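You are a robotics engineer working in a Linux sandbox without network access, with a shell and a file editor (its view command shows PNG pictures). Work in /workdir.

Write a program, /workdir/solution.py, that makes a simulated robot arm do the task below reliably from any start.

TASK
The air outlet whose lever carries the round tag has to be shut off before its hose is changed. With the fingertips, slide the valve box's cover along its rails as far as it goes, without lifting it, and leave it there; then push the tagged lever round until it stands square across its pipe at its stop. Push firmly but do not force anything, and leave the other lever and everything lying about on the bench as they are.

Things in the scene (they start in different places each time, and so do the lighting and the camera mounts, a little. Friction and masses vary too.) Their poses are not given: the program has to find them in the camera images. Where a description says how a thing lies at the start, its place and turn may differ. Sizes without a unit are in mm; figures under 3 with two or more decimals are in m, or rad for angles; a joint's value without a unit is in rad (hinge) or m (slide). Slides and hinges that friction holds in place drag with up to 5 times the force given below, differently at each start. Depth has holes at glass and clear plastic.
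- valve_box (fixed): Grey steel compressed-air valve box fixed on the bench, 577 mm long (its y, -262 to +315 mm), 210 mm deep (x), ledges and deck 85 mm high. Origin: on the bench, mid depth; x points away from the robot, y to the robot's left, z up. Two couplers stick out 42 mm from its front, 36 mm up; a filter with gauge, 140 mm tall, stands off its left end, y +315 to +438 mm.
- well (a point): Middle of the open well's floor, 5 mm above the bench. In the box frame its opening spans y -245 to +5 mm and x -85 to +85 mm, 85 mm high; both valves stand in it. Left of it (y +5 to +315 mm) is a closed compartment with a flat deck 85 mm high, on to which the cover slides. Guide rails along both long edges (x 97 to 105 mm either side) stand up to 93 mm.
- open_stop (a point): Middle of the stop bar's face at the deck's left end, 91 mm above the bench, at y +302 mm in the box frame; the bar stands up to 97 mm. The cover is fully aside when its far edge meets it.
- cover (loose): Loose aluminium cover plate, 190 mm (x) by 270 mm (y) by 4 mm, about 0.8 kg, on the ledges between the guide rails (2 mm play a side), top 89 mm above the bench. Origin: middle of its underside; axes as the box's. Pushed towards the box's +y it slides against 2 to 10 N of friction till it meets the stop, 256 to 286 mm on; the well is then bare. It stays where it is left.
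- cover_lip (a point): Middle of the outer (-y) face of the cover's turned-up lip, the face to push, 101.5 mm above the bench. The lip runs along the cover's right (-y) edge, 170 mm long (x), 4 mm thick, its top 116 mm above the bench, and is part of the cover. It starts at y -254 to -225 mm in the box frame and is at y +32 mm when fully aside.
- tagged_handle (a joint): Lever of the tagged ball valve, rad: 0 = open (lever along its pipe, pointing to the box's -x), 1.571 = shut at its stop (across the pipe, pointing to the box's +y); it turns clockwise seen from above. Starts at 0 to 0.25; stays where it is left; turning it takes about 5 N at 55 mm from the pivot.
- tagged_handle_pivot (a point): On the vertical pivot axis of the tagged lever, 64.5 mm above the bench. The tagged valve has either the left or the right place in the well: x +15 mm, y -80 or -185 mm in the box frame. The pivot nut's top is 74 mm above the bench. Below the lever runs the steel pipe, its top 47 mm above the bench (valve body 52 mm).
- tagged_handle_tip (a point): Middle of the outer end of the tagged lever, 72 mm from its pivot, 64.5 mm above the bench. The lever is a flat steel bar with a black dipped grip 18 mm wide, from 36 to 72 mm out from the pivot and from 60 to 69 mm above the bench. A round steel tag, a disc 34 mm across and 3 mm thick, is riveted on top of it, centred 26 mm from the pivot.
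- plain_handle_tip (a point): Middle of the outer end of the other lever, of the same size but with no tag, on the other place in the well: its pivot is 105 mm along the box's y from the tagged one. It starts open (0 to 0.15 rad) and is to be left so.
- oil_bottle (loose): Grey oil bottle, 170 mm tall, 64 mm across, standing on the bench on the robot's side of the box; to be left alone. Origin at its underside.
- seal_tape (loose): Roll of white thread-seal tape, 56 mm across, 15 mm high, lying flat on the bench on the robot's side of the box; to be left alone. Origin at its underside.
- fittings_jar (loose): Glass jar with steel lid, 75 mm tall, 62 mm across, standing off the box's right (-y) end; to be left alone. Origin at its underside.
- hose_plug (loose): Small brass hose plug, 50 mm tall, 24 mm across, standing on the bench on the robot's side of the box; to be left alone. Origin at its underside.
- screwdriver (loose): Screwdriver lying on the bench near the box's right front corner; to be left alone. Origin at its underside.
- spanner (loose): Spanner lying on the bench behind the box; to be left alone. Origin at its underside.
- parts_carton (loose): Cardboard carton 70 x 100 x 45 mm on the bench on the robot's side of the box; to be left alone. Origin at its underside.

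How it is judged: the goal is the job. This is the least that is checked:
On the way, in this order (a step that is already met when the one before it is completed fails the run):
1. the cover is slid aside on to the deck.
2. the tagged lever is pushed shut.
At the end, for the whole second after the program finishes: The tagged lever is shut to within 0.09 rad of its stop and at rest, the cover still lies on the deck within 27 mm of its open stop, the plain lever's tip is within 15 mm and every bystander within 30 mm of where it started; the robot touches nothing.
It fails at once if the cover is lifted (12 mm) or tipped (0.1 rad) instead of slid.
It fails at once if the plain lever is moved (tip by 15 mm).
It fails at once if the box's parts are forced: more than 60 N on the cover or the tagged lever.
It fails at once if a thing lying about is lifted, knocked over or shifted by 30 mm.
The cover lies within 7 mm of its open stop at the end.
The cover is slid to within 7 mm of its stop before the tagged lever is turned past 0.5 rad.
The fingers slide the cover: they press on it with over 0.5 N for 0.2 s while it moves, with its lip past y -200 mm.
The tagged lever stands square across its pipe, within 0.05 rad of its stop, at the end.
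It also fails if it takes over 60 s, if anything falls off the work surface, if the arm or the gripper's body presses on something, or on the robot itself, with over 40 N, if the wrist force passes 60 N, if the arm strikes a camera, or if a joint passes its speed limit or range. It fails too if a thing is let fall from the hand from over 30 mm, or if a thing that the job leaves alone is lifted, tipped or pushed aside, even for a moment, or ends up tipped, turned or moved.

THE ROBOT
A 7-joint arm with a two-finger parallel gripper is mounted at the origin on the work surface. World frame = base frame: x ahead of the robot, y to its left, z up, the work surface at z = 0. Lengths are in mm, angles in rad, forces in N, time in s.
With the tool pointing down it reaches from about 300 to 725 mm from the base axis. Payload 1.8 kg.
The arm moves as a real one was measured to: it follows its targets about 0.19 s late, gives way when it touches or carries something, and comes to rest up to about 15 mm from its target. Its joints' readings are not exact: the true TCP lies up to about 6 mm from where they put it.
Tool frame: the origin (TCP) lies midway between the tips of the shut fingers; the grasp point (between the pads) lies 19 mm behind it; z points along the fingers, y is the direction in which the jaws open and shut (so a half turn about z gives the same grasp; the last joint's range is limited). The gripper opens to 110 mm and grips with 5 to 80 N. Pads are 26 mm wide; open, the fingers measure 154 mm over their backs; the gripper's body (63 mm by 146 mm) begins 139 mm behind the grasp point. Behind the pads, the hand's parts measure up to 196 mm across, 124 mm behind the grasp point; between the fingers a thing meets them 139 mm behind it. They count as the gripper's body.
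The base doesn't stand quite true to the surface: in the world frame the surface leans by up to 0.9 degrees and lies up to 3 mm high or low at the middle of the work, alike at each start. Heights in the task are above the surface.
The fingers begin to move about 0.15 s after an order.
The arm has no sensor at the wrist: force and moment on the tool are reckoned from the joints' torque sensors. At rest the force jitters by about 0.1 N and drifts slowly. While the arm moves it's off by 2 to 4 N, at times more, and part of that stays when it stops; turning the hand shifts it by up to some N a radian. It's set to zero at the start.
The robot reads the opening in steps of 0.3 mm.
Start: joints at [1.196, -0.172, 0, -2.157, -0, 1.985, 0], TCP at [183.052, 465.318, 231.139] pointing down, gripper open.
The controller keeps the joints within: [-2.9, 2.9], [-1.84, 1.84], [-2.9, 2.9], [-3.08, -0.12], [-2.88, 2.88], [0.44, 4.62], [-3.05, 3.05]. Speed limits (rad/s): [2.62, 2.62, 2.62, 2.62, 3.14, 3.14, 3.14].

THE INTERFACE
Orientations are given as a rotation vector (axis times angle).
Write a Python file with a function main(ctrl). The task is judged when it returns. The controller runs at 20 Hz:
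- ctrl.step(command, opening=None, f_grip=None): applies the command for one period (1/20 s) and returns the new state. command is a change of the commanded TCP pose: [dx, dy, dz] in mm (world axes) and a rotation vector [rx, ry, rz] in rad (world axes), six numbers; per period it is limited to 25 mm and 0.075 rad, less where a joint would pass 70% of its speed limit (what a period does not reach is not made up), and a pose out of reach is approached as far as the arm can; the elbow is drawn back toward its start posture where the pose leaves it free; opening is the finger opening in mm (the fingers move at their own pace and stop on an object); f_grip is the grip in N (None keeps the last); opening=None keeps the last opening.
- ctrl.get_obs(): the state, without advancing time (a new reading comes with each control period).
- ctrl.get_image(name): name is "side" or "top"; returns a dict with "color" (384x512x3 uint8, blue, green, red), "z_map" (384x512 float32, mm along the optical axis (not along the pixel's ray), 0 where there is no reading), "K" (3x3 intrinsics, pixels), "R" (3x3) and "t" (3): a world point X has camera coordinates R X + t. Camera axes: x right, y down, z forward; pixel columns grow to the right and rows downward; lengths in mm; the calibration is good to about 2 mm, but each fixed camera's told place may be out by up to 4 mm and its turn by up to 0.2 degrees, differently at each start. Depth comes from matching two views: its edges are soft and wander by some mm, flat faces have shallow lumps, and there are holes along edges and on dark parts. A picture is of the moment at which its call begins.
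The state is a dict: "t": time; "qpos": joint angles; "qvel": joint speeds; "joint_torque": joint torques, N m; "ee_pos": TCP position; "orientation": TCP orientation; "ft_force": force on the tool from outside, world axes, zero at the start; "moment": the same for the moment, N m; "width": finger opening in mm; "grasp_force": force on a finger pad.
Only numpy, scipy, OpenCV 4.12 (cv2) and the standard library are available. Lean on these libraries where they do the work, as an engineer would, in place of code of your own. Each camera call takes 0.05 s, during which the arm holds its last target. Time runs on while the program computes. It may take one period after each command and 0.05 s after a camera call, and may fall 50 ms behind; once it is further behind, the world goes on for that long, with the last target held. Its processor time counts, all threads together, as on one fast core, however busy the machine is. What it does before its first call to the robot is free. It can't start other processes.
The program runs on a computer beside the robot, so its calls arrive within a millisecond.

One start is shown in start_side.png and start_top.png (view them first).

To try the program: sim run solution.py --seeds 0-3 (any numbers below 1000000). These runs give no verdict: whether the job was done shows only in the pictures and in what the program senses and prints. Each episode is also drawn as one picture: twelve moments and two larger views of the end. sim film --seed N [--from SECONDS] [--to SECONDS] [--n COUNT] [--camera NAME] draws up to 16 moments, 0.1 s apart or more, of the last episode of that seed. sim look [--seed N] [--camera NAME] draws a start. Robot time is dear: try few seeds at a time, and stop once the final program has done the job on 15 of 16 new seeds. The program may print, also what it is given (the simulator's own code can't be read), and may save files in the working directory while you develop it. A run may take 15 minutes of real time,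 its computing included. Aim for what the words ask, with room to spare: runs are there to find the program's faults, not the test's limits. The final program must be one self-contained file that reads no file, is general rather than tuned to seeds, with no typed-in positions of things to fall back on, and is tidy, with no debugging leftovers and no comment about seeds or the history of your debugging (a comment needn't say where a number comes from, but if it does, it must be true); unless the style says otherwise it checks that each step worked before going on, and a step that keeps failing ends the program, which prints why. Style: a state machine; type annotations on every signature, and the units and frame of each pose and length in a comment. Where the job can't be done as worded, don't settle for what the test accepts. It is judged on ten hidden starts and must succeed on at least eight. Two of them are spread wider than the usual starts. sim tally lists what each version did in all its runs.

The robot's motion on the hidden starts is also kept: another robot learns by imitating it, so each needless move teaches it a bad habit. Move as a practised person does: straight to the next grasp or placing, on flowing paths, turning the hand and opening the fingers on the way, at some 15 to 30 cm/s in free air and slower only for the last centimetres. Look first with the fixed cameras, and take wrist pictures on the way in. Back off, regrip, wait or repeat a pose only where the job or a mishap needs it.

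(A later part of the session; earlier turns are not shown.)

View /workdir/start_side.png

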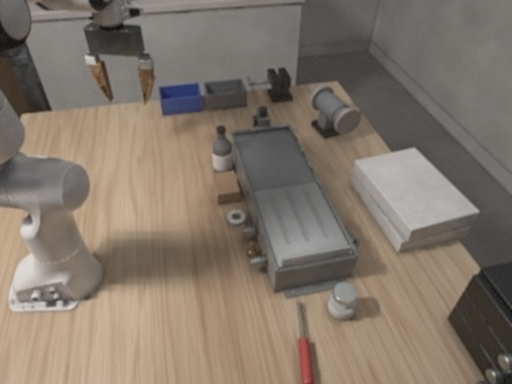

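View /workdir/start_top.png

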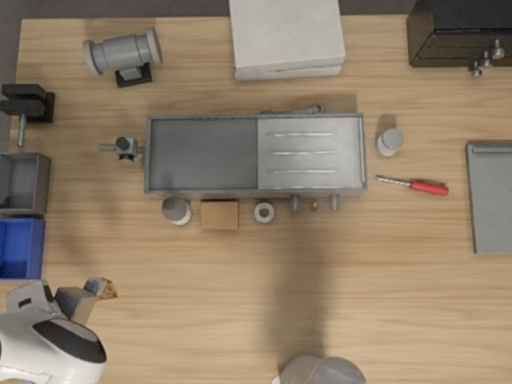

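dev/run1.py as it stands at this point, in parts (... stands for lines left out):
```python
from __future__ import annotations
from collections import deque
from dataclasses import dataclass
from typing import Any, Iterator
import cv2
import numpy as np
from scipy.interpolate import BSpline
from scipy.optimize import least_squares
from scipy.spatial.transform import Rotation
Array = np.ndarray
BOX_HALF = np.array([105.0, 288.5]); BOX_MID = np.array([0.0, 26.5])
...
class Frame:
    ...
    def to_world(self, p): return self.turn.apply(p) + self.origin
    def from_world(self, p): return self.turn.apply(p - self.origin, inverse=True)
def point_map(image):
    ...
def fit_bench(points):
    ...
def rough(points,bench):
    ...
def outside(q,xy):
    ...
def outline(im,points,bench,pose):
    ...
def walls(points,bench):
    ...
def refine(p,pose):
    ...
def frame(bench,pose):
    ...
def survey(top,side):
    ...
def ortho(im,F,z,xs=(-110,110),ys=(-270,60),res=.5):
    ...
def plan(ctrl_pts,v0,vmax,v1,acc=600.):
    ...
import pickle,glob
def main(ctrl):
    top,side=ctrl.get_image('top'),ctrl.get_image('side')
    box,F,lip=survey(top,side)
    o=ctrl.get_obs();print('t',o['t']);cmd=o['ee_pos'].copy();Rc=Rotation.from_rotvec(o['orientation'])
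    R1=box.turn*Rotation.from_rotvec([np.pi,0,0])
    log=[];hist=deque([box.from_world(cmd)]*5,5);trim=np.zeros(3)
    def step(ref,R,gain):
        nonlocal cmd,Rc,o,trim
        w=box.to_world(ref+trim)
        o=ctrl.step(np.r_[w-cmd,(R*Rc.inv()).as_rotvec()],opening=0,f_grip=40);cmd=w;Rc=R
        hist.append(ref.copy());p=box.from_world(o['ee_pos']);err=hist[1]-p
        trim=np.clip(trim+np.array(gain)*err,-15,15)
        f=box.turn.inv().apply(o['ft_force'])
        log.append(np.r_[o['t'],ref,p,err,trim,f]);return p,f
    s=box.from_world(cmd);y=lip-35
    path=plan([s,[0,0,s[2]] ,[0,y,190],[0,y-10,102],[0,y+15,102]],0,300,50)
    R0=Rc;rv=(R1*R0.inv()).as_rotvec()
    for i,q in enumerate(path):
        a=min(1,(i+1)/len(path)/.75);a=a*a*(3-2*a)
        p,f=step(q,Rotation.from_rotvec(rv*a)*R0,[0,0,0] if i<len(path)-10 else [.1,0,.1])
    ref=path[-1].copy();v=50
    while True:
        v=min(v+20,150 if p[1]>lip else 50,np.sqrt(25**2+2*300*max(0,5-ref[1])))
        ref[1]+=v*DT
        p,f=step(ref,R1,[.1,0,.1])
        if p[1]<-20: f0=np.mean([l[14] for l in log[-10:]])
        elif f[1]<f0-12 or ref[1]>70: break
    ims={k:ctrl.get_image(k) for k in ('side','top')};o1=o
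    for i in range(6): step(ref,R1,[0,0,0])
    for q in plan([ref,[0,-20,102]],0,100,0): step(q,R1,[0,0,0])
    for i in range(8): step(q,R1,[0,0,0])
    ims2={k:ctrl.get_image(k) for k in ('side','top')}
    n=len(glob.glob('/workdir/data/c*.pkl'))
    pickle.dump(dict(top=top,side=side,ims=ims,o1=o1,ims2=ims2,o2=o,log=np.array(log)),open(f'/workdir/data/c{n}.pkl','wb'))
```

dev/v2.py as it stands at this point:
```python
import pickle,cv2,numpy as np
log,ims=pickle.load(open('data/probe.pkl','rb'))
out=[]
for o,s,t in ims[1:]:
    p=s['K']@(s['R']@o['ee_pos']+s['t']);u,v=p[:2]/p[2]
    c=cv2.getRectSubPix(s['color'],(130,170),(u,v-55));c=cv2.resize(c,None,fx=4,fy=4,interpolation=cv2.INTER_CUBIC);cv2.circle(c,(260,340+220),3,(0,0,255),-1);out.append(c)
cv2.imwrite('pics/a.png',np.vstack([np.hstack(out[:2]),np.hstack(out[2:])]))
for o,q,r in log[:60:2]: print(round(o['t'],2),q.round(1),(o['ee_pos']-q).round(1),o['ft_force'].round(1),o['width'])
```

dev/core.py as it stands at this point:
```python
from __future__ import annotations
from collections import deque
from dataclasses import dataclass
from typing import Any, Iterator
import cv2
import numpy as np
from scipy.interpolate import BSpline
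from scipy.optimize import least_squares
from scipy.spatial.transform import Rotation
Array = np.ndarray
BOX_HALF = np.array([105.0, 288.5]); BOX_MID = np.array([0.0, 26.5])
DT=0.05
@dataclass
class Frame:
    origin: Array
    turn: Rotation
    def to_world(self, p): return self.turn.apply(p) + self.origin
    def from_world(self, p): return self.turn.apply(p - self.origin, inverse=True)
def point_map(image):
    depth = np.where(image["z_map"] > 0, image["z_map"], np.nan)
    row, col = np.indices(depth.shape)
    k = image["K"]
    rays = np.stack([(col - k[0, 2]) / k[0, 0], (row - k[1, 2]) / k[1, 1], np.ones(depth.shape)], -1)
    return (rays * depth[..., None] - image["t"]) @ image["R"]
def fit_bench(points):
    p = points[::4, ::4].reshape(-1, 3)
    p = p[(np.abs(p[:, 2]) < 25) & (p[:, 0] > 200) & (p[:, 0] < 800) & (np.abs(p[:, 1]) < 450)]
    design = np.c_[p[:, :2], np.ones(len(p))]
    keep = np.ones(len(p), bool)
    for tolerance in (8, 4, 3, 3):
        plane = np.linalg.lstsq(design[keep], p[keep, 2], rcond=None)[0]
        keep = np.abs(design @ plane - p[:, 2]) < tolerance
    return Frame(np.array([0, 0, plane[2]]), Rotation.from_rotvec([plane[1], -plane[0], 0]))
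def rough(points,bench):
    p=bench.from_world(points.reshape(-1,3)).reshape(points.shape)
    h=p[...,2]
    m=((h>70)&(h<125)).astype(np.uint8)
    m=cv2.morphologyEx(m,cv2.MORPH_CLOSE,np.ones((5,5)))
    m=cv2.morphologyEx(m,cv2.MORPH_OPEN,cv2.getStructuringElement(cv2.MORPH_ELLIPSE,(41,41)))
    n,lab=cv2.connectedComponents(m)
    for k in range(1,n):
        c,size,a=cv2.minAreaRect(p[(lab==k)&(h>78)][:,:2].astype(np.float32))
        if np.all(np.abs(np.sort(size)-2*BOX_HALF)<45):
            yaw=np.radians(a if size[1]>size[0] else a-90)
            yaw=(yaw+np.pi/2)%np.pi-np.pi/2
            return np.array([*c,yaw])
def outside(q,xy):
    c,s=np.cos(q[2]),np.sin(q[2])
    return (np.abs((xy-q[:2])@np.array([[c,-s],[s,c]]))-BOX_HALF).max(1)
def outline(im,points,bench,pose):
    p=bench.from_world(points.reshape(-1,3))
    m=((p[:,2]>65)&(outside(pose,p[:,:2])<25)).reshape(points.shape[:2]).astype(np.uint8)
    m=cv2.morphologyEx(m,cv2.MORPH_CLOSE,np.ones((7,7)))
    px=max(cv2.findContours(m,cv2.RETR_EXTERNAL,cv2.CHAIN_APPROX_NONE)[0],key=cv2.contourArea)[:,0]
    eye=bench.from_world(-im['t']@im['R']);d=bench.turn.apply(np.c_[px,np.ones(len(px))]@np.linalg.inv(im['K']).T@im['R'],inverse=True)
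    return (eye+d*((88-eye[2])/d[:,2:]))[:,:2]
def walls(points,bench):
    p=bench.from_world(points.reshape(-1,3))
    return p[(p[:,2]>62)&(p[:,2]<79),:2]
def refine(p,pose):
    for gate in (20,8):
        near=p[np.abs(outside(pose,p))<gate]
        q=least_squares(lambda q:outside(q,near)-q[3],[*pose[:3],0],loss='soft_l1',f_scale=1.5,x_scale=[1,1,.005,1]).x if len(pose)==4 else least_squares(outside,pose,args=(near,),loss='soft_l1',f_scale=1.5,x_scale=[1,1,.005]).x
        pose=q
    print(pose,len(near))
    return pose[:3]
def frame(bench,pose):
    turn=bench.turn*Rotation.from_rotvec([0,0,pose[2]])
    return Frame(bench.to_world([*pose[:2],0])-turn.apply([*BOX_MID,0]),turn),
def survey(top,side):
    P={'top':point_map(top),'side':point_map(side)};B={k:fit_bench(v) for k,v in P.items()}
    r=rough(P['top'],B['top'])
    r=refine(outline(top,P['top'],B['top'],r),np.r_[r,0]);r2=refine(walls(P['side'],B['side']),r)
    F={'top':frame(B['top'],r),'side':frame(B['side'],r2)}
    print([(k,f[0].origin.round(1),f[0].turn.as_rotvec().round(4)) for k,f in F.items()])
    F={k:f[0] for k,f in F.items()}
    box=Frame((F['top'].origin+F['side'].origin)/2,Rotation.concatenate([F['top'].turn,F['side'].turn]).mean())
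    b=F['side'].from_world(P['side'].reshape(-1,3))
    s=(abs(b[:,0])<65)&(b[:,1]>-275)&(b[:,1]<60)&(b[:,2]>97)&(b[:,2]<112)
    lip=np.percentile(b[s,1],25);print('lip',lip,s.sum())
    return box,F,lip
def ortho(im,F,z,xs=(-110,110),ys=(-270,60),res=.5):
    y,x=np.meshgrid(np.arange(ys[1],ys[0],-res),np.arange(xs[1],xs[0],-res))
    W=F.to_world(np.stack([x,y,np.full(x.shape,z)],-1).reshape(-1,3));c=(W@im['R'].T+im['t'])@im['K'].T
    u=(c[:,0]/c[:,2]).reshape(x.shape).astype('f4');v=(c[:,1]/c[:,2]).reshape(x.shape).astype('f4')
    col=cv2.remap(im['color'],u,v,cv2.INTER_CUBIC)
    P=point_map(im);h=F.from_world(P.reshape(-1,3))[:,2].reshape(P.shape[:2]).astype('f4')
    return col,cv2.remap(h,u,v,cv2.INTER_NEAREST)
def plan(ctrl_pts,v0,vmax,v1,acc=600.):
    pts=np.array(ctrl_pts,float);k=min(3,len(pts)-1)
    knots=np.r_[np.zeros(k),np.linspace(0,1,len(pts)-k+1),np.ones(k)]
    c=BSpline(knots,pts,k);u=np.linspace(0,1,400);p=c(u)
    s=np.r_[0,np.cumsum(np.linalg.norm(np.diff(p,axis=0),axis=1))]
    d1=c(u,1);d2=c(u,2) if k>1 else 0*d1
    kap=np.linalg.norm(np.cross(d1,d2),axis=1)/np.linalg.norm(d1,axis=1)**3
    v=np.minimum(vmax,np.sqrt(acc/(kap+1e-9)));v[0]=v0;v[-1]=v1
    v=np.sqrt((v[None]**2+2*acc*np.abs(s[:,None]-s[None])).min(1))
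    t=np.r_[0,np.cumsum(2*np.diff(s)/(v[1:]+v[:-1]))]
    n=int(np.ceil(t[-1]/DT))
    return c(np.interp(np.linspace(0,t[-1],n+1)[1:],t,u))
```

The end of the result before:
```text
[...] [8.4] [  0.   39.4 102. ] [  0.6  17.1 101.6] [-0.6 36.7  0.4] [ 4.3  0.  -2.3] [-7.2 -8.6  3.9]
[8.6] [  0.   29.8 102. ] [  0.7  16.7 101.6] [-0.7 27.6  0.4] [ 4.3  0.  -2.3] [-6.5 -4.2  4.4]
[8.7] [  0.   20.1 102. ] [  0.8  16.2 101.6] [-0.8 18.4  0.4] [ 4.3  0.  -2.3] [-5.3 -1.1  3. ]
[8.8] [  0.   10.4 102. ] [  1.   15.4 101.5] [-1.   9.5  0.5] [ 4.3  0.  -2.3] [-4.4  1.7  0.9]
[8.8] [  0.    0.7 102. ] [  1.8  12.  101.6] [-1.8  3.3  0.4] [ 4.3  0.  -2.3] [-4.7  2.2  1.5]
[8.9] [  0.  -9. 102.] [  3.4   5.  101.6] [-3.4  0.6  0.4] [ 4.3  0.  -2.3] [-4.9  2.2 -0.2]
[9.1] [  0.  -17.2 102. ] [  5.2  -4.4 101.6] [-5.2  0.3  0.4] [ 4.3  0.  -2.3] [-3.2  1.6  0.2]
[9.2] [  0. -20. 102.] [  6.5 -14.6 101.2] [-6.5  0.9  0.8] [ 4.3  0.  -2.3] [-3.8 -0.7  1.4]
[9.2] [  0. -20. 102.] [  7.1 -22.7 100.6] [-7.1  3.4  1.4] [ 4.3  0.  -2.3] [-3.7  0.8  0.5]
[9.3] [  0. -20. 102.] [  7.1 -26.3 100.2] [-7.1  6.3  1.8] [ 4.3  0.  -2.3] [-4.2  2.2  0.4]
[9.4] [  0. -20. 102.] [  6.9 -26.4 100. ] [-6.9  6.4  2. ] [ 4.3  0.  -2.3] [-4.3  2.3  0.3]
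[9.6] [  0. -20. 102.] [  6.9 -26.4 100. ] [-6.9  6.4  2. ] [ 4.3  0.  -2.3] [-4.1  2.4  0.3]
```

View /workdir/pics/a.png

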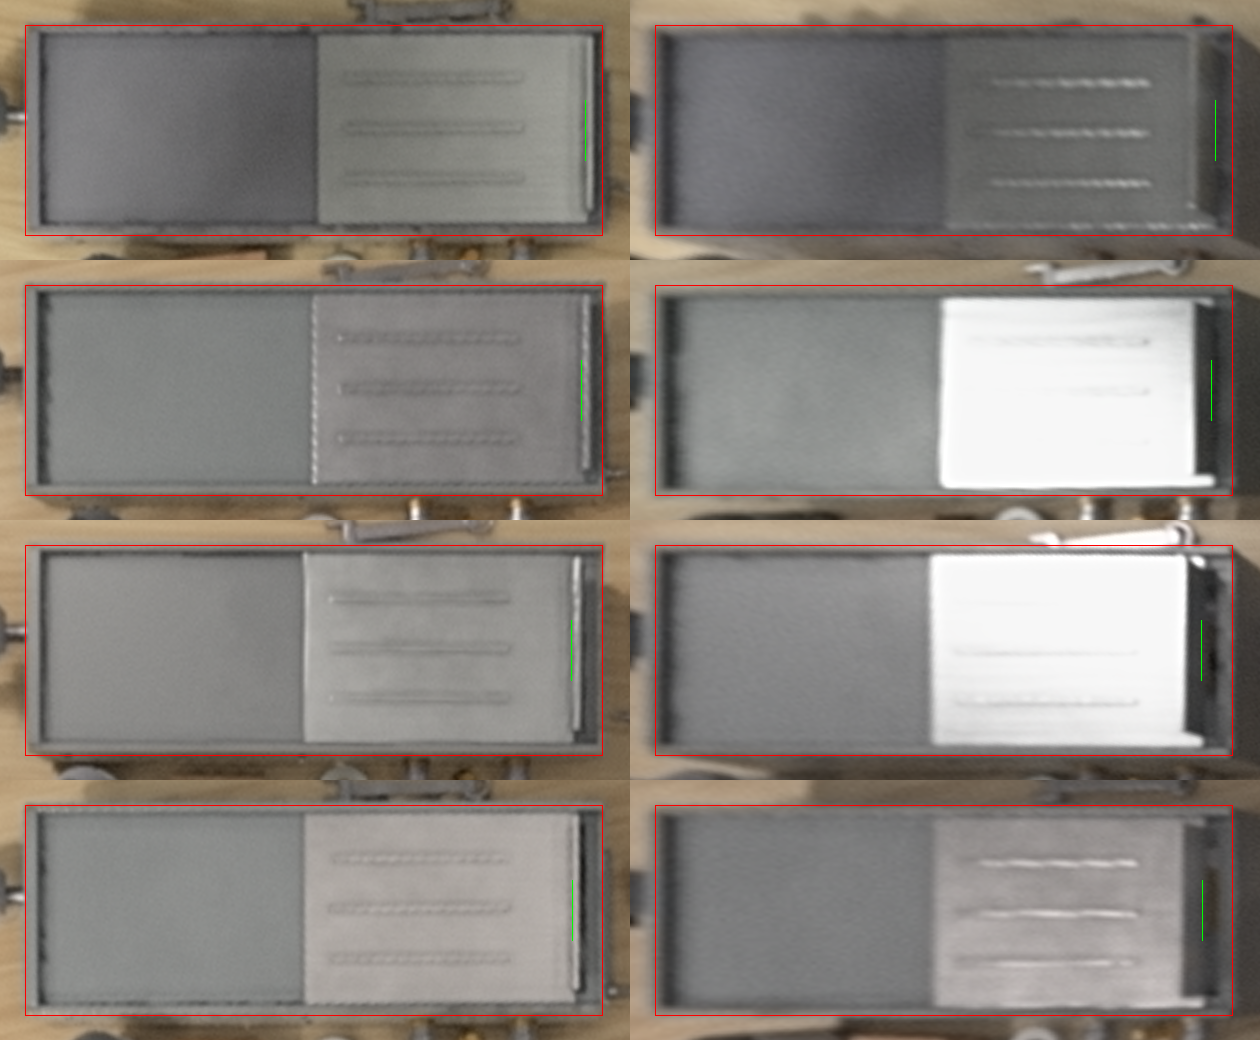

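```bash
cd /workdir; sed -i 's/m=((p\[:,2\]>65)&(outside/m=((p[:,2]>76)\&(outside/' dev/core.py; cat > dev/t2.py <<'E'
import sys;sys.path.insert(0,'dev')
from core import *
import pickle,glob,time
out=[]
for f in sorted(glob.glob('data/c*.pkl')):
    d=pickle.load(open(f,'rb'));box,F,lip=survey(d['top'],d['side'])
    for k in F:
        c,h=ortho(d['ims'][k],F[k],70);hh=cv2.applyColorMap(np.clip(np.nan_to_num(h)*2.3,0,255).astype('u1'),cv2.COLORMAP_TURBO)
        out.append(np.hstack([c,hh]))
cv2.imwrite('pics/a.png',np.vstack(out))
E
python3 dev/t2.py
cat > dev/ident.py <<'E'
import pickle,numpy as np
from scipy.optimize import least_squares
log,_=pickle.load(open('data/probe.pkl','rb'))
T=np.array([o['t'] for o,q,r in log]);U=np.array([q for o,q,r in log]);X=np.array([o['ee_pos'] for o,q,r in log])
def sim(par,u,t,x0):
    w,z,tau,fr=par;h=.005;tt=np.arange(0,t[-1]+h,h);uu=np.interp(tt-tau,t,u);x=x0;v=0;o=[]
    for a in uu:
        v+=h*(w*w*(a-x-fr*np.tanh(v/8))-2*z*w*v);x+=h*v;o.append(x)
    return np.interp(t,tt,o)
for ax in range(3):
    r=least_squares(lambda p:sim(p,U[:,ax],T,X[0,ax])-X[:,ax],[10,.7,.03,3],bounds=([1,0,-.1,0],[30,3,.3,20]),diff_step=1e-2);print(ax,r.x,np.std(r.fun))
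E
python3 dev/ident.py
```

View /workdir/pics/a.png

View /workdir/pics/film_7_0.png

```text
[ 4.79996522e+02  2.40949628e+02  1.97042023e-01 -2.62146136e+00] 576
[4.89224216e+02 2.33864413e+02 1.97564799e-01] 602
[('top', array([485.1, 215. ,   4.1]), array([0.0063, 0.0145, 0.197 ])), ('side', array([494.4, 207.9,   0.5]), array([0.0037, 0.014 , 0.1976]))]
lip -244.83246909089414 308
[ 5.44865711e+02  1.66238852e+02 -2.16958550e-01 -2.05533450e+00] 586
[ 5.42307678e+02  1.63653279e+02 -2.11164384e-01] 495
[('top', array([539.1, 140.4,   3. ]), array([ 0.0031,  0.0132, -0.217 ])), ('side', array([536.7, 137.8,   3.1]), array([ 0.0039,  0.0169, -0.2112]))]
lip -232.59160327547895 352
0 [29.99892544  1.53408633  0.04498801  0.06196862] 2.8561654499716824
1 [9.22338485 0.5910787  0.06664689 1.32147185] 3.2300931499783037
2 [7.06604342 0.55619112 0.01659644 3.20100858] 1.2701732352143895
```

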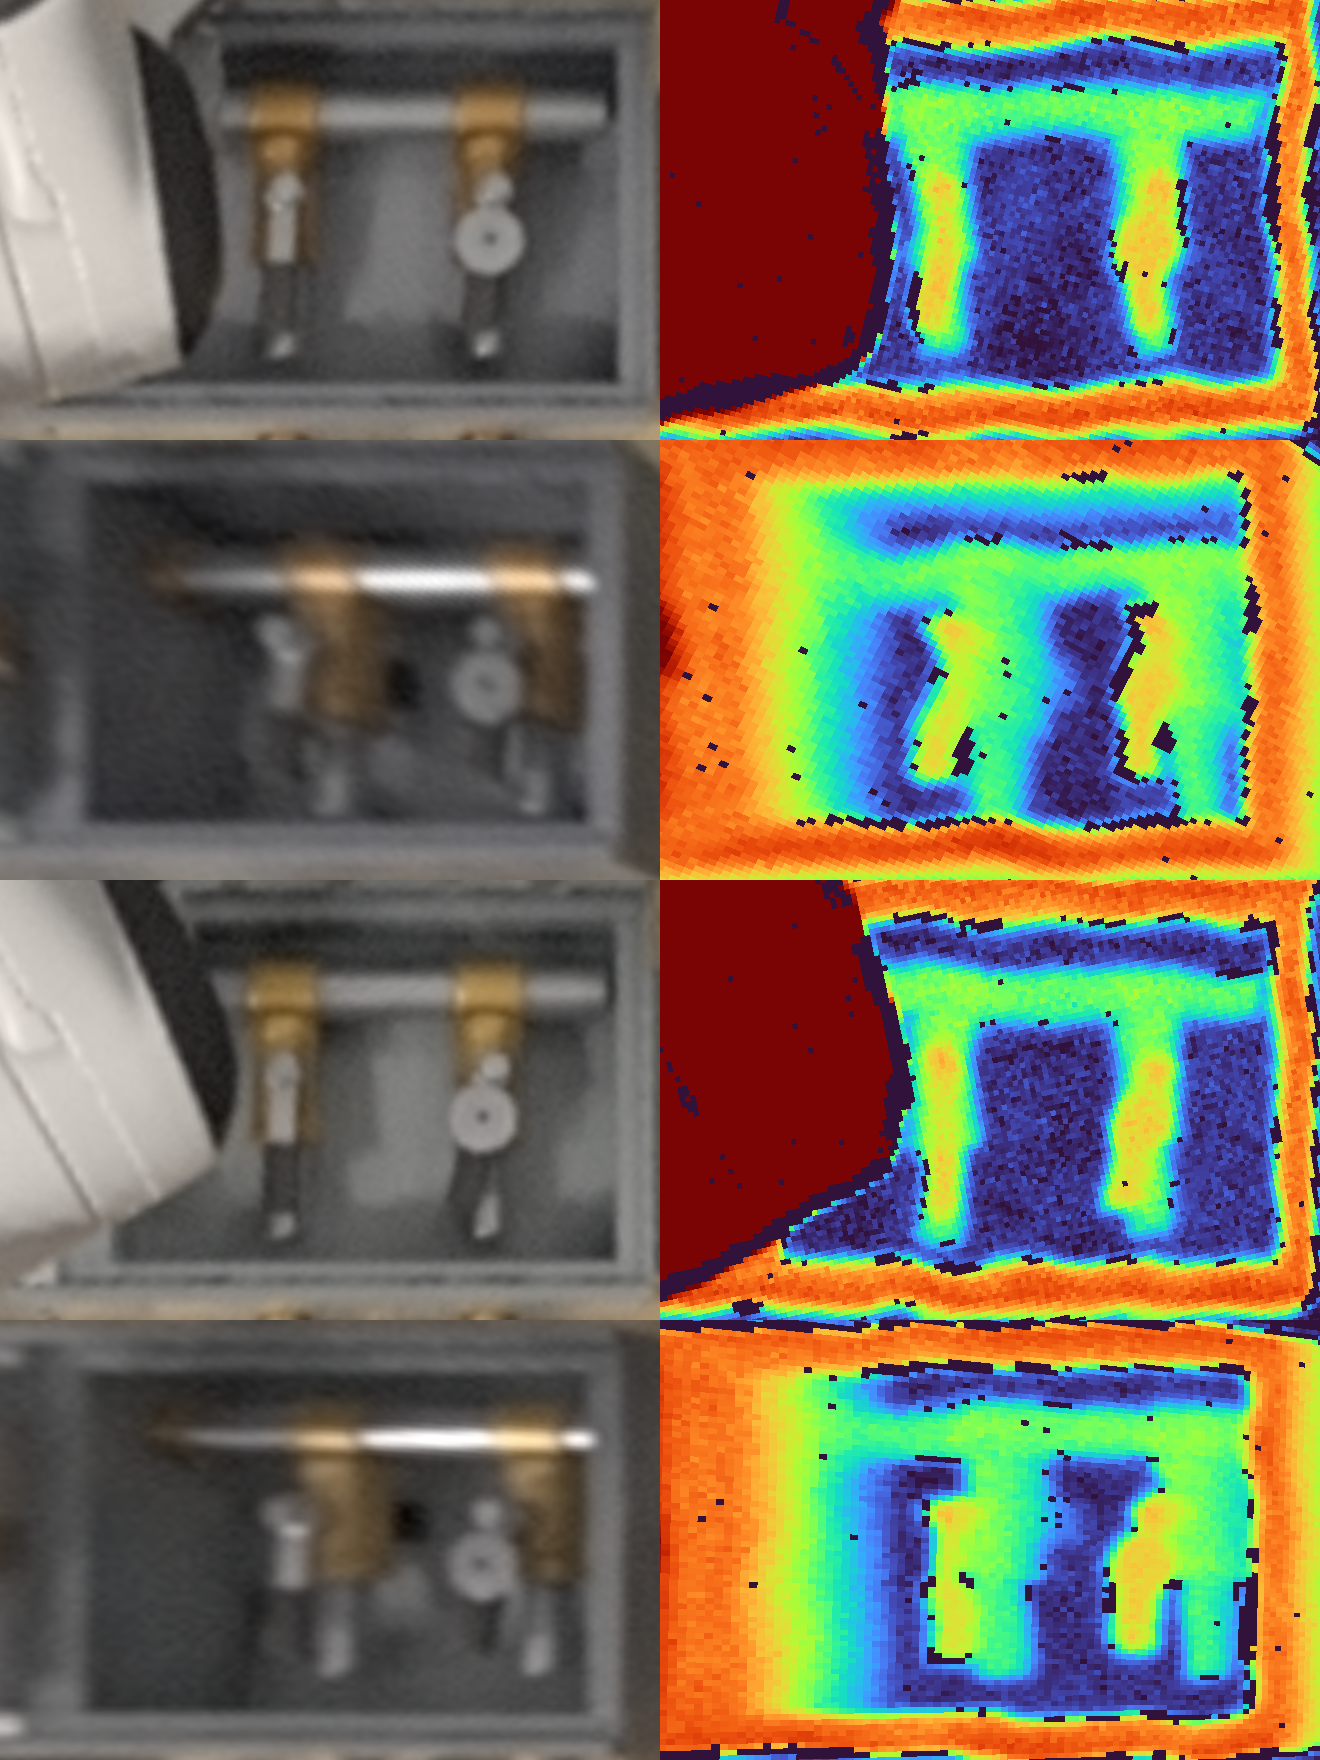

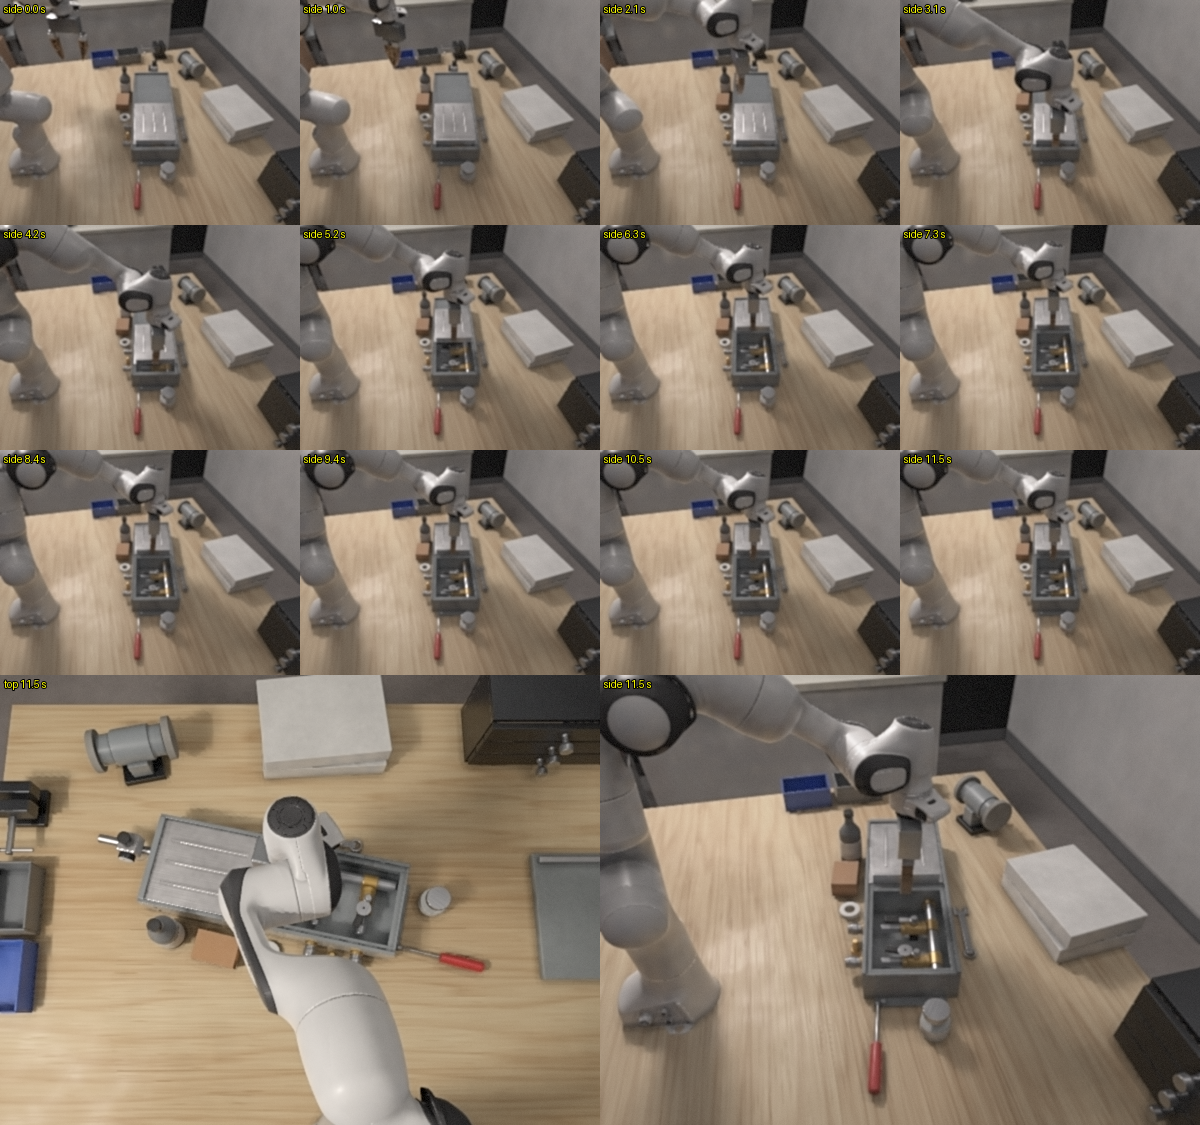

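```bash
cd /workdir; cat > solution.py <<'E'
"""Slide the valve box's cover open, then push the tagged lever shut.

Both pushes are made with the flat side of the shut fingers, the hand pointing down.

Units: mm, rad, N, s. Frames:
  world  the robot's base frame
  bench  the world frame, tilted and raised so that z = 0 is the bench top
  box    origin on the bench, x away from the robot, y along the rails towards the deck, z up
A hand's "yaw" is the angle from the box's x axis to the tool's x axis (across the pads).
"""
from __future__ import annotations

from collections import deque
from dataclasses import dataclass
from enum import Enum, auto
from typing import Any, Callable

import cv2
import numpy as np
from scipy.interpolate import BSpline
from scipy.optimize import least_squares
from scipy.spatial.transform import Rotation

Array = np.ndarray
Image = dict[str, Any]

# The valve box (mm, box frame).
BOX_HALF = np.array([105.0, 288.5])      # half size of the outline, x and y
BOX_MIDDLE = np.array([0.0, 26.5, 0.0])  # middle of the outline
RIM_Z = 88.0                             # between the ledges' and the rails' tops
LIP_OPEN_Y = 32.0                        # lip's outer face with the cover at its stop
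PIVOTS = (np.array([15.0, -80.0]), np.array([15.0, -185.0]))
LEVER_HALF_WIDTH = 9.0
TAG_RADIUS, TAG_REACH, TAG_Z = 17.0, 26.0, 72.0  # reach: from the pivot to the tag's centre
SHUT_ANGLE = np.pi / 2                   # rad

# Where the fingertips work (mm, box frame).
PAD_HALF_WIDTH = 13.0
COVER_PUSH_Z = 100.0   # between the ledges (85) and the lip's top (116)
LEVER_PUSH_Z = 56.0    # between the pipe's top (47) and the lever's top (69)
LEVER_PUSH_RADIUS = 56.0
ENTRY_GAP = 12.0       # left between the fingers and a part while coming down beside it
CLEAR_Z = 150.0        # above everything on the box

# Motion (mm/s, mm/s^2, s).
PERIOD = 0.05
LAG_PERIODS = 4        # the arm follows its targets about this late
LAG = LAG_PERIODS * PERIOD
FREE_SPEED, TOUCH_SPEED = 280.0, 40.0
ACCELERATION = 600.0
GAIN_P, GAIN_I, GAIN_D = 0.7, 3.0, 0.06  # on the position error; 1, 1/s, s
MAX_TRIM = 14.0        # mm, limit of the integral term on each axis
MAX_STRAY = 30.0       # mm off a free path: the hand has run into something

# Forces (N).
GRIP_FORCE = 20.0
SEAT_FORCE = 6.0       # rise in the push, with the hand still, that shows a part is at its stop

MAX_ATTEMPTS = 3


class StepFailed(Exception):
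    """A step did not have the effect it should have had."""


# ---------------------------------------------------------------- perception


@dataclass
class Frame:
    """A frame's pose in the world: origin in mm, and its axes' rotation."""

    origin: Array
    turn: Rotation

    def to_world(self, points: Array) -> Array:
        return points @ self.turn.as_matrix().T + self.origin

    def from_world(self, points: Array) -> Array:
        return (points - self.origin) @ self.turn.as_matrix()


def pixel_rays(image: Image, cols: Array, rows: Array) -> Array:
    """World-axis direction through each pixel, scaled to 1 mm along the optical axis."""
    pixels = np.stack([cols, rows, np.ones(cols.shape)], axis=-1)
    return pixels @ (np.linalg.inv(image["K"]).T @ image["R"])


def camera_position(image: Image) -> Array:
    """mm, world frame."""
    return -image["t"] @ image["R"]


def point_map(image: Image) -> Array:
    """Each pixel's point (mm, world frame); NaN where there is no depth."""
    depth = np.where(image["z_map"] > 0, image["z_map"], np.nan)
    rows, cols = np.indices(depth.shape)
    return camera_position(image) + pixel_rays(image, cols, rows) * depth[..., None]


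def fit_bench(points: Array) -> Frame:
    """The bench frame, from the points (mm, world frame) near z = 0 in the arm's reach."""
    p = points[::4, ::4].reshape(-1, 3)
    p = p[(np.abs(p[:, 2]) < 25) & (np.abs(p[:, 0] - 500) < 300) & (np.abs(p[:, 1]) < 450)]
    design = np.c_[p[:, :2], np.ones(len(p))]
    inliers = np.ones(len(p), bool)
    for tolerance in (8.0, 4.0, 3.0, 3.0):  # mm
        plane = np.linalg.lstsq(design[inliers], p[inliers, 2], rcond=None)[0]
        inliers = np.abs(design @ plane - p[:, 2]) < tolerance
    return Frame(np.array([0, 0, plane[2]]), Rotation.from_rotvec([plane[1], -plane[0], 0]))


def outside_box(pose: Array, xy: Array) -> Array:
    """How far (mm) points lie outside an outline at pose (middle x, y, yaw); bench frame."""
    c, s = np.cos(pose[2]), np.sin(pose[2])
    return (np.abs((xy - pose[:2]) @ np.array([[c, -s], [s, c]])) - BOX_HALF).max(axis=-1)


def rough_box_pose(points: Array) -> Array:
    """Pose (middle x, y, yaw) of the box-sized plateau in the top view's points; bench frame."""
    height = points[..., 2]
    mask = ((height > 70) & (height < 125)).astype(np.uint8)
    mask = cv2.morphologyEx(mask, cv2.MORPH_CLOSE, np.ones((5, 5)))
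    mask = cv2.morphologyEx(mask, cv2.MORPH_OPEN, cv2.getStructuringElement(cv2.MORPH_ELLIPSE, (41, 41)))
    count, labels = cv2.connectedComponents(mask)
    for label in range(1, count):
        xy = points[(labels == label) & (height > 70)][:, :2].astype(np.float32)
        middle, size, degrees = cv2.minAreaRect(xy)
        if np.all(np.abs(np.sort(size) - 2 * BOX_HALF) < 45):
            yaw = np.radians(degrees if size[1] > size[0] else degrees - 90)
            return np.array([*middle, (yaw + np.pi / 2) % np.pi - np.pi / 2])
    raise StepFailed("no valve box in the top view")


def rim_outline(image: Image, points: Array, bench: Frame, pose: Array) -> Array:
    """The box's silhouette, cast on to the plane of its rim (x, y in mm, bench frame)."""
    mask = ((points[..., 2] > 76) & (outside_box(pose, points[..., :2]) < 25)).astype(np.uint8)
    mask = cv2.morphologyEx(mask, cv2.MORPH_CLOSE, np.ones((7, 7)))
    contours = cv2.findContours(mask, cv2.RETR_EXTERNAL, cv2.CHAIN_APPROX_NONE)[0]
    cols, rows = max(contours, key=cv2.contourArea)[:, 0].T
    eye = bench.from_world(camera_position(image))
    rays = bench.turn.apply(pixel_rays(image, cols, rows), inverse=True)
    return (eye + rays * (RIM_Z - eye[2]) / rays[:, 2:])[:, :2]


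def fit_outline(xy: Array, pose: Array, inset: float) -> Array:
    """Refine pose (middle x, y, yaw) on points that lie `inset` mm inside the outline; bench frame."""
    for gate in (20.0, 8.0):  # mm
        near = xy[np.abs(outside_box(pose, xy) + inset) < gate]
        if len(near) < 100:
            raise StepFailed("too little of the valve box's outline is visible")
        pose = least_squares(lambda q: outside_box(q, near) + inset, pose,
                             loss="soft_l1", f_scale=1.5, x_scale=[1, 1, 0.005]).x
    return pose


def box_frame(bench: Frame, pose: Array) -> Frame:
    """The box frame, from its outline's pose (middle x, y, yaw) in the bench frame."""
    turn = bench.turn * Rotation.from_rotvec([0, 0, pose[2]])
    return Frame(bench.to_world(np.array([*pose[:2], 0])) - turn.apply(BOX_MIDDLE), turn)


def locate_box(top: Image, side: Image) -> tuple[Frame, Frame]:
    """The box frame as the top and as the side camera see it; their calibrations differ."""
    top_points, side_points = point_map(top), point_map(side)
    top_bench, side_bench = fit_bench(top_points), fit_bench(side_points)
    top_points, side_points = top_bench.from_world(top_points), side_bench.from_world(side_points)
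    pose = rough_box_pose(top_points)
    pose = fit_outline(rim_outline(top, top_points, top_bench, pose), pose, inset=2.0)
    walls = side_points[(side_points[..., 2] > 62) & (side_points[..., 2] < 79)]
    return box_frame(top_bench, pose), box_frame(side_bench, fit_outline(walls[:, :2], pose, inset=0.0))


def lever_direction(angle: float) -> Array:
    """Unit vector (x, y; box frame) along a lever that stands at `angle`."""
    return np.array([-np.cos(angle), np.sin(angle)])


class BoxView:
    """One picture of the box, read in the box frame (mm) as its own camera sees that frame."""

    def __init__(self, image: Image, box: Frame) -> None:
        self.image, self.box = image, box
        self.points = box.from_world(point_map(image))

    def lip_y(self) -> float:
        """y of the lip's outer face, read on both sides of where the fingers push."""
        x, y, z = np.moveaxis(self.points, -1, 0)
        face = y[(np.abs(np.abs(x) - 50) < 25) & (y > -275) & (y < 60) & (z > 98) & (z < 112)]
        if len(face) < 30:
            raise StepFailed("the cover's lip is not visible")
        return float(np.percentile(face, 25))

    def lever_angle(self, pivot: Array) -> float:
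        """Angle (rad) of the grip of the lever on `pivot`."""
        p = self.points[np.abs(self.points[..., 2] - 68) < 7][:, :2] - pivot
        radius, angle = np.hypot(*p.T), np.arctan2(p[:, 1], -p[:, 0])
        grip = angle[(radius > 45) & (radius < 72) & (angle > -0.35) & (angle < SHUT_ANGLE + 0.35)]
        if len(grip) < 10:
            raise StepFailed("the lever is not visible")
        return float(np.median(grip))

    def tag_score(self, pivot: Array) -> float:
        """How much of a tag's disc (0 to 1) is filled at tag height on the lever on `pivot`."""
        centre = pivot + TAG_REACH * lever_direction(self.lever_angle(pivot))
        grid = np.mgrid[-TAG_RADIUS:TAG_RADIUS + 1, -TAG_RADIUS:TAG_RADIUS + 1].reshape(2, -1).T
        disc = centre + grid[np.hypot(*grid.T) < TAG_RADIUS - 1]
        world = self.box.to_world(np.c_[disc, np.full(len(disc), TAG_Z)])
        seen = (world @ self.image["R"].T + self.image["t"]) @ self.image["K"].T
        cols, rows = np.rint(seen[:, :2] / seen[:, 2:]).astype(int).T
        return float(np.nanmean(np.clip((self.points[rows, cols, 2] - 52) / 16, 0, 1)))


# -------------------------------------------------------------------- motion


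def time_path(controls: list[Array], end_speed: float) -> Array:
    """Points (mm), one a period, along the B-spline of `controls`, from rest to `end_speed` (mm/s)."""
    degree = min(3, len(controls) - 1)
    knots = np.r_[np.zeros(degree), np.linspace(0, 1, len(controls) - degree + 1), np.ones(degree)]
    curve = BSpline(knots, np.array(controls), degree)
    u = np.linspace(0, 1, 200)
    length = np.r_[0, np.cumsum(np.linalg.norm(np.diff(curve(u), axis=0), axis=1))]
    bend = np.linalg.norm(np.cross(curve(u, 1), curve(u, 2)), axis=1)
    radius = np.linalg.norm(curve(u, 1), axis=1) ** 3 / (bend + 1e-9)
    limit = np.minimum(FREE_SPEED, np.sqrt(ACCELERATION * radius))
    limit[[0, -1]] = 0.0, end_speed
    speed = np.sqrt((limit ** 2 + 2 * ACCELERATION * np.abs(length[:, None] - length)).min(axis=1))
    time = np.r_[0, np.cumsum(2 * np.diff(length) / (speed[1:] + speed[:-1]))]
    ticks = np.linspace(0, time[-1], int(np.ceil(time[-1] / PERIOD)) + 1)[1:]
    return curve(np.interp(ticks, time, u))


def limited(vector: Array, size: float) -> Array:
    """`vector`, shortened to `size` if it is longer."""
    return vector * size / max(size, float(np.linalg.norm(vector)))


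def hand_turn(yaw: float) -> Rotation:
    """The hand pointing down at `yaw` (rad); box frame."""
    return Rotation.from_euler("xz", [np.pi, yaw])


class CoverTrack:
    """The TCP's way (mm, box frame) while it slides the cover; progress is the lip's y."""

    name = "cover"
    end = LIP_OPEN_Y
    speed = 170.0     # mm/s
    max_force = 28.0  # N

    def point(self, progress: float) -> Array:
        return np.array([0.0, progress - PAD_HALF_WIDTH, COVER_PUSH_Z])

    def progress(self, position: Array) -> float:
        return float(position[1] + PAD_HALF_WIDTH)

    def direction(self, progress: float) -> Array:
        return np.array([0.0, 1.0, 0.0])

    def yaw(self, progress: float) -> float:
        return np.pi / 2


@dataclass
class LeverTrack:
    """The TCP's way (mm, box frame) while it turns a lever; progress is the pushed spot's arc."""

    pivot: Array

    name = "lever"
    end = LEVER_PUSH_RADIUS * SHUT_ANGLE
    speed = 65.0      # mm/s
    max_force = 45.0  # N
    standoff = LEVER_HALF_WIDTH + PAD_HALF_WIDTH  # from the lever's centre line to the TCP

    def point(self, progress: float) -> Array:
        spot = self.pivot + LEVER_PUSH_RADIUS * lever_direction(progress / LEVER_PUSH_RADIUS)
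        return np.array([*spot, LEVER_PUSH_Z]) - self.standoff * self.direction(progress)

    def progress(self, position: Array) -> float:
        x, y = position[:2] - self.pivot
        angle = np.arctan2(y, -x) + np.arcsin(min(1.0, self.standoff / np.hypot(x, y)))
        return float(LEVER_PUSH_RADIUS * angle)

    def direction(self, progress: float) -> Array:
        angle = progress / LEVER_PUSH_RADIUS
        return np.array([np.sin(angle), np.cos(angle), 0.0])

    def yaw(self, progress: float) -> float:
        return float(np.clip(SHUT_ANGLE - progress / LEVER_PUSH_RADIUS, 0, SHUT_ANGLE))


Track = CoverTrack | LeverTrack


class Arm:
    """Steers the TCP in the box frame (mm), with feedback against the arm's friction and give."""

    def __init__(self, ctrl: Any, box: Frame) -> None:
        self.ctrl, self.box = ctrl, box
        state = ctrl.get_obs()
        self._read(state)
        self.target = self.position.copy()  # the commanded pose
        self.turn = box.turn.inv() * Rotation.from_rotvec(state["orientation"])
        self.trim = np.zeros(3)
        self.error = np.zeros(3)

    def _read(self, state: dict[str, Any]) -> None:
        self.position = self.box.from_world(state["ee_pos"])
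        self.force = self.box.turn.apply(state["ft_force"], inverse=True)  # N, box axes

    def _feedback(self, error: Array) -> Array:
        """Offset (mm) to add to the target, for this period's position error (mm)."""
        change, self.error = error - self.error, error
        self.trim = np.clip(self.trim + GAIN_I * PERIOD * error, -MAX_TRIM, MAX_TRIM)
        return GAIN_P * error + self.trim + GAIN_D * change / PERIOD

    def _command(self, target: Array, turn: Rotation) -> None:
        move = limited(target - self.target, 24.0)
        swing = limited((turn * self.turn.inv()).as_rotvec(), 0.07)
        self.target = self.target + move
        self.turn = Rotation.from_rotvec(swing) * self.turn
        command = self.box.turn.apply([move, swing]).ravel()
        self._read(self.ctrl.step(command, opening=0.0, f_grip=GRIP_FORCE))

    def glide(self, controls: list[Array], yaw: float, end_speed: float) -> None:
        """Move through free air along a curve from here, easing off any push and turning on the way."""
        path = time_path([self.position, *controls], end_speed)
        start_turn, swing = self.turn, (hand_turn(yaw) * self.turn.inv()).as_rotvec()
        push = self.target - self.position - self.trim
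        due = deque([self.position] * LAG_PERIODS, LAG_PERIODS)  # where the hand should be by now
        self.error = np.zeros(3)
        for i, point in enumerate(path, start=1):
            error = due[0] - self.position
            if np.linalg.norm(error) > MAX_STRAY:
                raise StepFailed("the hand was held up on its way")
            share = min(1.0, i / (0.8 * len(path)))
            turn = Rotation.from_rotvec(swing * share ** 2 * (3 - 2 * share)) * start_turn
            self._command(point + self._feedback(error) + push * max(0.0, 1 - i / LAG_PERIODS), turn)
            due.append(point)

    def push_to_stop(self, track: Track, contact: float) -> float:
        """Push a part, met at about `contact`, along `track` until it seats; return the progress there.

        The arm acts as a soft spring, so the target leads the hand in the direction of the push
        by as much as the part's drag needs, while feedback holds the hand on the track.
        """
        progress = track.progress(self.position)
        goal = progress + (self.target - self.position) @ track.direction(progress)
        speed = TOUCH_SPEED
        free_force = self.force.copy()
        recent: deque[tuple[float, float]] = deque(maxlen=12)  # (progress, push force)
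        self.error = track.point(progress) - self.position
        while True:
            progress = track.progress(self.position)
            along = track.direction(progress)
            push = float((free_force - self.force) @ along)
            recent.append((progress, push))
            rise = push - min(force for then, force in recent if progress - then < 1.5)
            if rise > SEAT_FORCE and progress > track.end - 14:
                return progress
            if push > track.max_force or goal - progress > 110:
                raise StepFailed(f"the {track.name} jams {track.end - progress:.0f} mm before its stop")
            if progress > track.end + 18:
                raise StepFailed(f"the fingers lost the {track.name}")

            room = max(0.0, track.end - 12 - progress - speed * LAG)
            cruise = track.speed if progress > contact else TOUCH_SPEED
            speed = min(cruise, speed + ACCELERATION * PERIOD, np.sqrt(TOUCH_SPEED ** 2 + ACCELERATION * room))
            goal += speed * PERIOD
            ahead = progress + speed * LAG
            self.trim -= along * (self.trim @ along)
            error = track.point(progress) - self.position
            lead = (goal - ahead) * track.direction((progress + ahead) / 2)
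            self._command(track.point(ahead) + lead + self._feedback(error), hand_turn(track.yaw(ahead)))


# ------------------------------------------------------------- state machine


class State(Enum):
    SURVEY = auto()
    SLIDE_COVER = auto()
    CHECK_COVER = auto()
    FIND_TAG = auto()
    TURN_LEVER = auto()
    CHECK_LEVER = auto()
    DONE = auto()


class Job:
    """Each state does one step and names the next; a failed step is taken up again from a fresh look."""

    arm: Arm
    side_box: Frame  # the box frame as the side camera sees it
    view: BoxView    # the latest side view
    pivot: Array     # of the tagged lever: x, y in mm, box frame

    def __init__(self, ctrl: Any) -> None:
        self.ctrl = ctrl
        self.y_shift = 0.0  # mm, box frame: where the arm feels the box, less where the cameras see it

    def look(self) -> None:
        self.view = BoxView(self.ctrl.get_image("side"), self.side_box)

    def survey(self) -> State:
        top, side = self.ctrl.get_image("top"), self.ctrl.get_image("side")
        top_box, self.side_box = locate_box(top, side)
        box = Frame((top_box.origin + self.side_box.origin) / 2,
                    Rotation.concatenate([top_box.turn, self.side_box.turn]).mean())
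        self.arm = Arm(self.ctrl, box)
        self.view = BoxView(side, self.side_box)
        return State.SLIDE_COVER

    def slide_cover(self) -> State:
        track, lip_y = CoverTrack(), self.view.lip_y()
        here, entry = self.arm.position, track.point(lip_y - ENTRY_GAP - 12)
        above = np.array([*entry[:2], max(here[2] - 20, CLEAR_Z)])
        midway = np.array([*(here[:2] + entry[:2]) / 2, max(here[2], CLEAR_Z)])
        self.arm.glide([midway, above, entry, track.point(lip_y - ENTRY_GAP / 2)], track.yaw(lip_y), TOUCH_SPEED)
        self.y_shift = self.arm.push_to_stop(track, lip_y) - LIP_OPEN_Y
        return State.CHECK_COVER

    def check_cover(self) -> State:
        self.look()
        short = LIP_OPEN_Y - self.view.lip_y()
        if short > 6:
            raise StepFailed(f"the cover stands {short:.0f} mm short of its stop")
        return State.FIND_TAG

    def find_tag(self) -> State:
        scores = [self.view.tag_score(pivot) for pivot in PIVOTS]
        if not abs(scores[0] - scores[1]) > 0.08:
            raise StepFailed("cannot tell which lever carries the tag")
        self.pivot = PIVOTS[int(np.argmax(scores))]
        return State.TURN_LEVER

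    def turn_lever(self) -> State:
        track = LeverTrack(self.pivot + [0.0, self.y_shift])
        contact = LEVER_PUSH_RADIUS * max(0.0, self.view.lever_angle(self.pivot))
        here, entry = self.arm.position, track.point(contact - ENTRY_GAP)
        above = np.array([*entry[:2], here[2] + 5])
        self.arm.glide([here - [0, 25, 0], above, entry + [0, 0, 20], entry, track.point(contact - ENTRY_GAP / 2)],
                       track.yaw(contact), TOUCH_SPEED)
        self.arm.push_to_stop(track, contact)
        self.withdraw()
        return State.CHECK_LEVER

    def check_lever(self) -> State:
        self.look()
        short = SHUT_ANGLE - self.view.lever_angle(self.pivot)
        if short > 0.2:
            raise StepFailed(f"the lever stands {short:.2f} rad short of its stop")
        return State.DONE

    def withdraw(self) -> None:
        """Back the fingers off what they push, then lift them clear of the box."""
        across = self.arm.turn.apply([1.0, 0.0, 0.0])
        back = self.arm.position - ENTRY_GAP * across
        self.arm.glide([back, back + [0, 0, 15], np.array([*back[:2], max(back[2] + 30, CLEAR_Z)])],
                       float(np.arctan2(across[1], across[0])), 0.0)

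    def run(self) -> None:
        steps: dict[State, Callable[[], State]] = {
            State.SURVEY: self.survey,
            State.SLIDE_COVER: self.slide_cover,
            State.CHECK_COVER: self.check_cover,
            State.FIND_TAG: self.find_tag,
            State.TURN_LEVER: self.turn_lever,
            State.CHECK_LEVER: self.check_lever,
        }
        state = State.SURVEY
        while state is not State.DONE:
            try:
                state = steps[state]()
            except StepFailed as failure:
                print(f"{state.name} failed: {failure}")
                if state is not State.SURVEY:
                    self.withdraw()
                return
        print("Done: the cover is at its stop and the tagged lever is shut.")


def main(ctrl: Any) -> None:
    Job(ctrl).run()
E
cat > dev/wrap.py <<'E'

import pickle as _pk
_main=main
class _Spy:
    def __init__(s,c): s.c=c;s.log=[];s.ims=[];s.job=None;s.marks=[]
    def get_obs(s): return s.c.get_obs()
    def get_image(s,n):
        im=s.c.get_image(n);s.ims.append((n,im,s.c.get_obs()));return im
    def step(s,*a,**k):
        o=s.c.step(*a,**k);A=s.job.arm
        s.log.append(np.r_[o['t'],A.box.from_world(o['ee_pos']),A.target,A.error,A.trim,A.box.turn.apply(o['ft_force'],inverse=True),(A.box.turn.inv()*Rotation.from_rotvec(o['orientation'])).as_euler('xyz')[2]]);return o
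def main(ctrl):
    s=_Spy(ctrl);j=Job(s);s.job=j
    _p=Arm.push_to_stop
    def p(self,track,contact):
        i=len(s.log);r=_p(self,track,contact);L=np.array(s.log[i:]);s.marks.append((i,len(s.log)))
        print(f"{track.name}: t {L[0,0]:.1f}-{L[-1,0]:.1f} contact {contact:.1f} stop err {r-track.end:.1f} z {L[8:,3].min():.1f}..{L[8:,3].max():.1f} xy err {np.abs(L[8:,7:9]).max():.1f}");return r
    Arm.push_to_stop=p
    _t=BoxView.tag_score
    def t(self,pv):
        r=_t(self,pv);print('tag',pv[1],round(r,2),'angle',round(self.lever_angle(pv),2),'lip',round(self.lip_y(),1));return r
    BoxView.tag_score=t
    j.run();print('end t',ctrl.get_obs()['t'],'box',j.arm.box.origin.round(),j.arm.box.turn.as_rotvec()[2].round(2))
    fin=None
    if EXTRA:
        for i in range(30): ctrl.step([-5,14,3,0,0,0])
        for i in range(8): ctrl.step([0]*6)
        fin=ctrl.get_image('top')
    key=int(abs(s.ims[0][1]['t'][0])*1000)
    print('key',key)
    _pk.dump(dict(ims=s.ims,log=np.array(s.log),marks=s.marks,fin=fin,pivot=getattr(j,'pivot',None)),open(f'/workdir/data/r{key}.pkl','wb'))
E
cat > dev/go.sh <<'E'
cd /workdir; (cat solution.py; echo "EXTRA=${2:-1}"; cat dev/wrap.py) > dev/spy.py; sim run dev/spy.py --seeds $1
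E
cat > dev/show.py <<'E'
import pickle,numpy as np,sys
np.set_printoptions(linewidth=200,suppress=True,precision=1,formatter={'float':lambda x:f'{x:6.1f}'})
d=pickle.load(open(f'data/r{sys.argv[1]}.pkl','rb'));print(d['marks'])
a=int(sys.argv[2]) if len(sys.argv)>2 else 0
for i,l in list(enumerate(d['log']))[a::2]: print(i,f'{l[0]:.2f}','p',l[1:4],'lead',l[4:7]-l[1:4],'e',l[7:10],'I',l[10:13],'F',l[13:16],f'{l[16]:.2f}')
E
python3 - <<'E'
import pickle,glob,time
from solution import *
for f in sorted(glob.glob('data/c*.pkl')):
    d=pickle.load(open(f,'rb'));t=time.time();tb,sb=locate_box(d['top'],d['side']);t1=time.time();v=BoxView(d['ims']['side'],sb)
    print(tb.origin,sb.origin,v.lip_y(),[(v.tag_score(p),v.lever_angle(p)) for p in PIVOTS],t1-t,time.time()-t1)
E
bash dev/go.sh 0-1
```

```text
[485.18670652 214.93582122   4.14249598] [4.94378430e+02 2.07887342e+02 4.84410674e-01] 32.427628827221106 [(0.13468623579040334, 0.08963897038846126), (0.8205515769499159, 0.10611813278109573)] 0.18874573707580566 0.04344749450683594
[539.12721663 140.31992639   3.04653723] [536.68769202 137.76453014   3.08836947] 31.9068486817188 [(0.2536116381595094, -0.04677315289037533), (0.7971687277437481, 0.1666992953761045)] 0.14029383659362793 0.03698301315307617
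seed 0: ran (14.2 s, 0.05 s of it while the program computed)
  peaks (forces smoothed over 0.04 s; joint_speed as a share of its limit): {'wrist_N': 13.79, 'joint_speed': 0.35}
  printed:
    cover: t 3.2-5.8 contact -232.5 stop err -1.4 z 95.4..103.4 xy err 8.1
    tag -80.0 0.23 angle -0.09 lip 31.9
    tag -185.0 0.84 angle 0.16 lip 31.9
    lever: t 7.5-10.1 contact 8.9 stop err 4.6 z 52.8..56.3 xy err 3.3
    Done: the cover is at its stop and the tagged lever is shut.
    end t 10.95 box [538. 139.   3.] -0.21
    key 111239
seed 1: ran (14.95 s, 0.05 s of it while the program computed)
  peaks (forces smoothed over 0.04 s; joint_speed as a share of its limit): {'wrist_N': 21.42, 'joint_speed': 0.39}
  printed:
    cover: t 3.1-6.0 contact -245.2 stop err -5.1 z 96.6..102.3 xy err 9.0
    tag -80.0 0.14 angle 0.1 lip 31.6
    tag -185.0 0.72 angle 0.11 lip 31.6
    lever: t 7.7-10.8 contact 6.1 stop err 6.4 z 52.6..58.0 xy err 4.0
    Done: the cover is at its stop and the tagged lever is shut.
    end t 11.7 box [490. 211.   2.] 0.2
    key 140909
seed 0 drawn, picture: /workdir/pics/film_9_0.png
seed 1 drawn, picture: /workdir/pics/film_9_1.png
2 run
```

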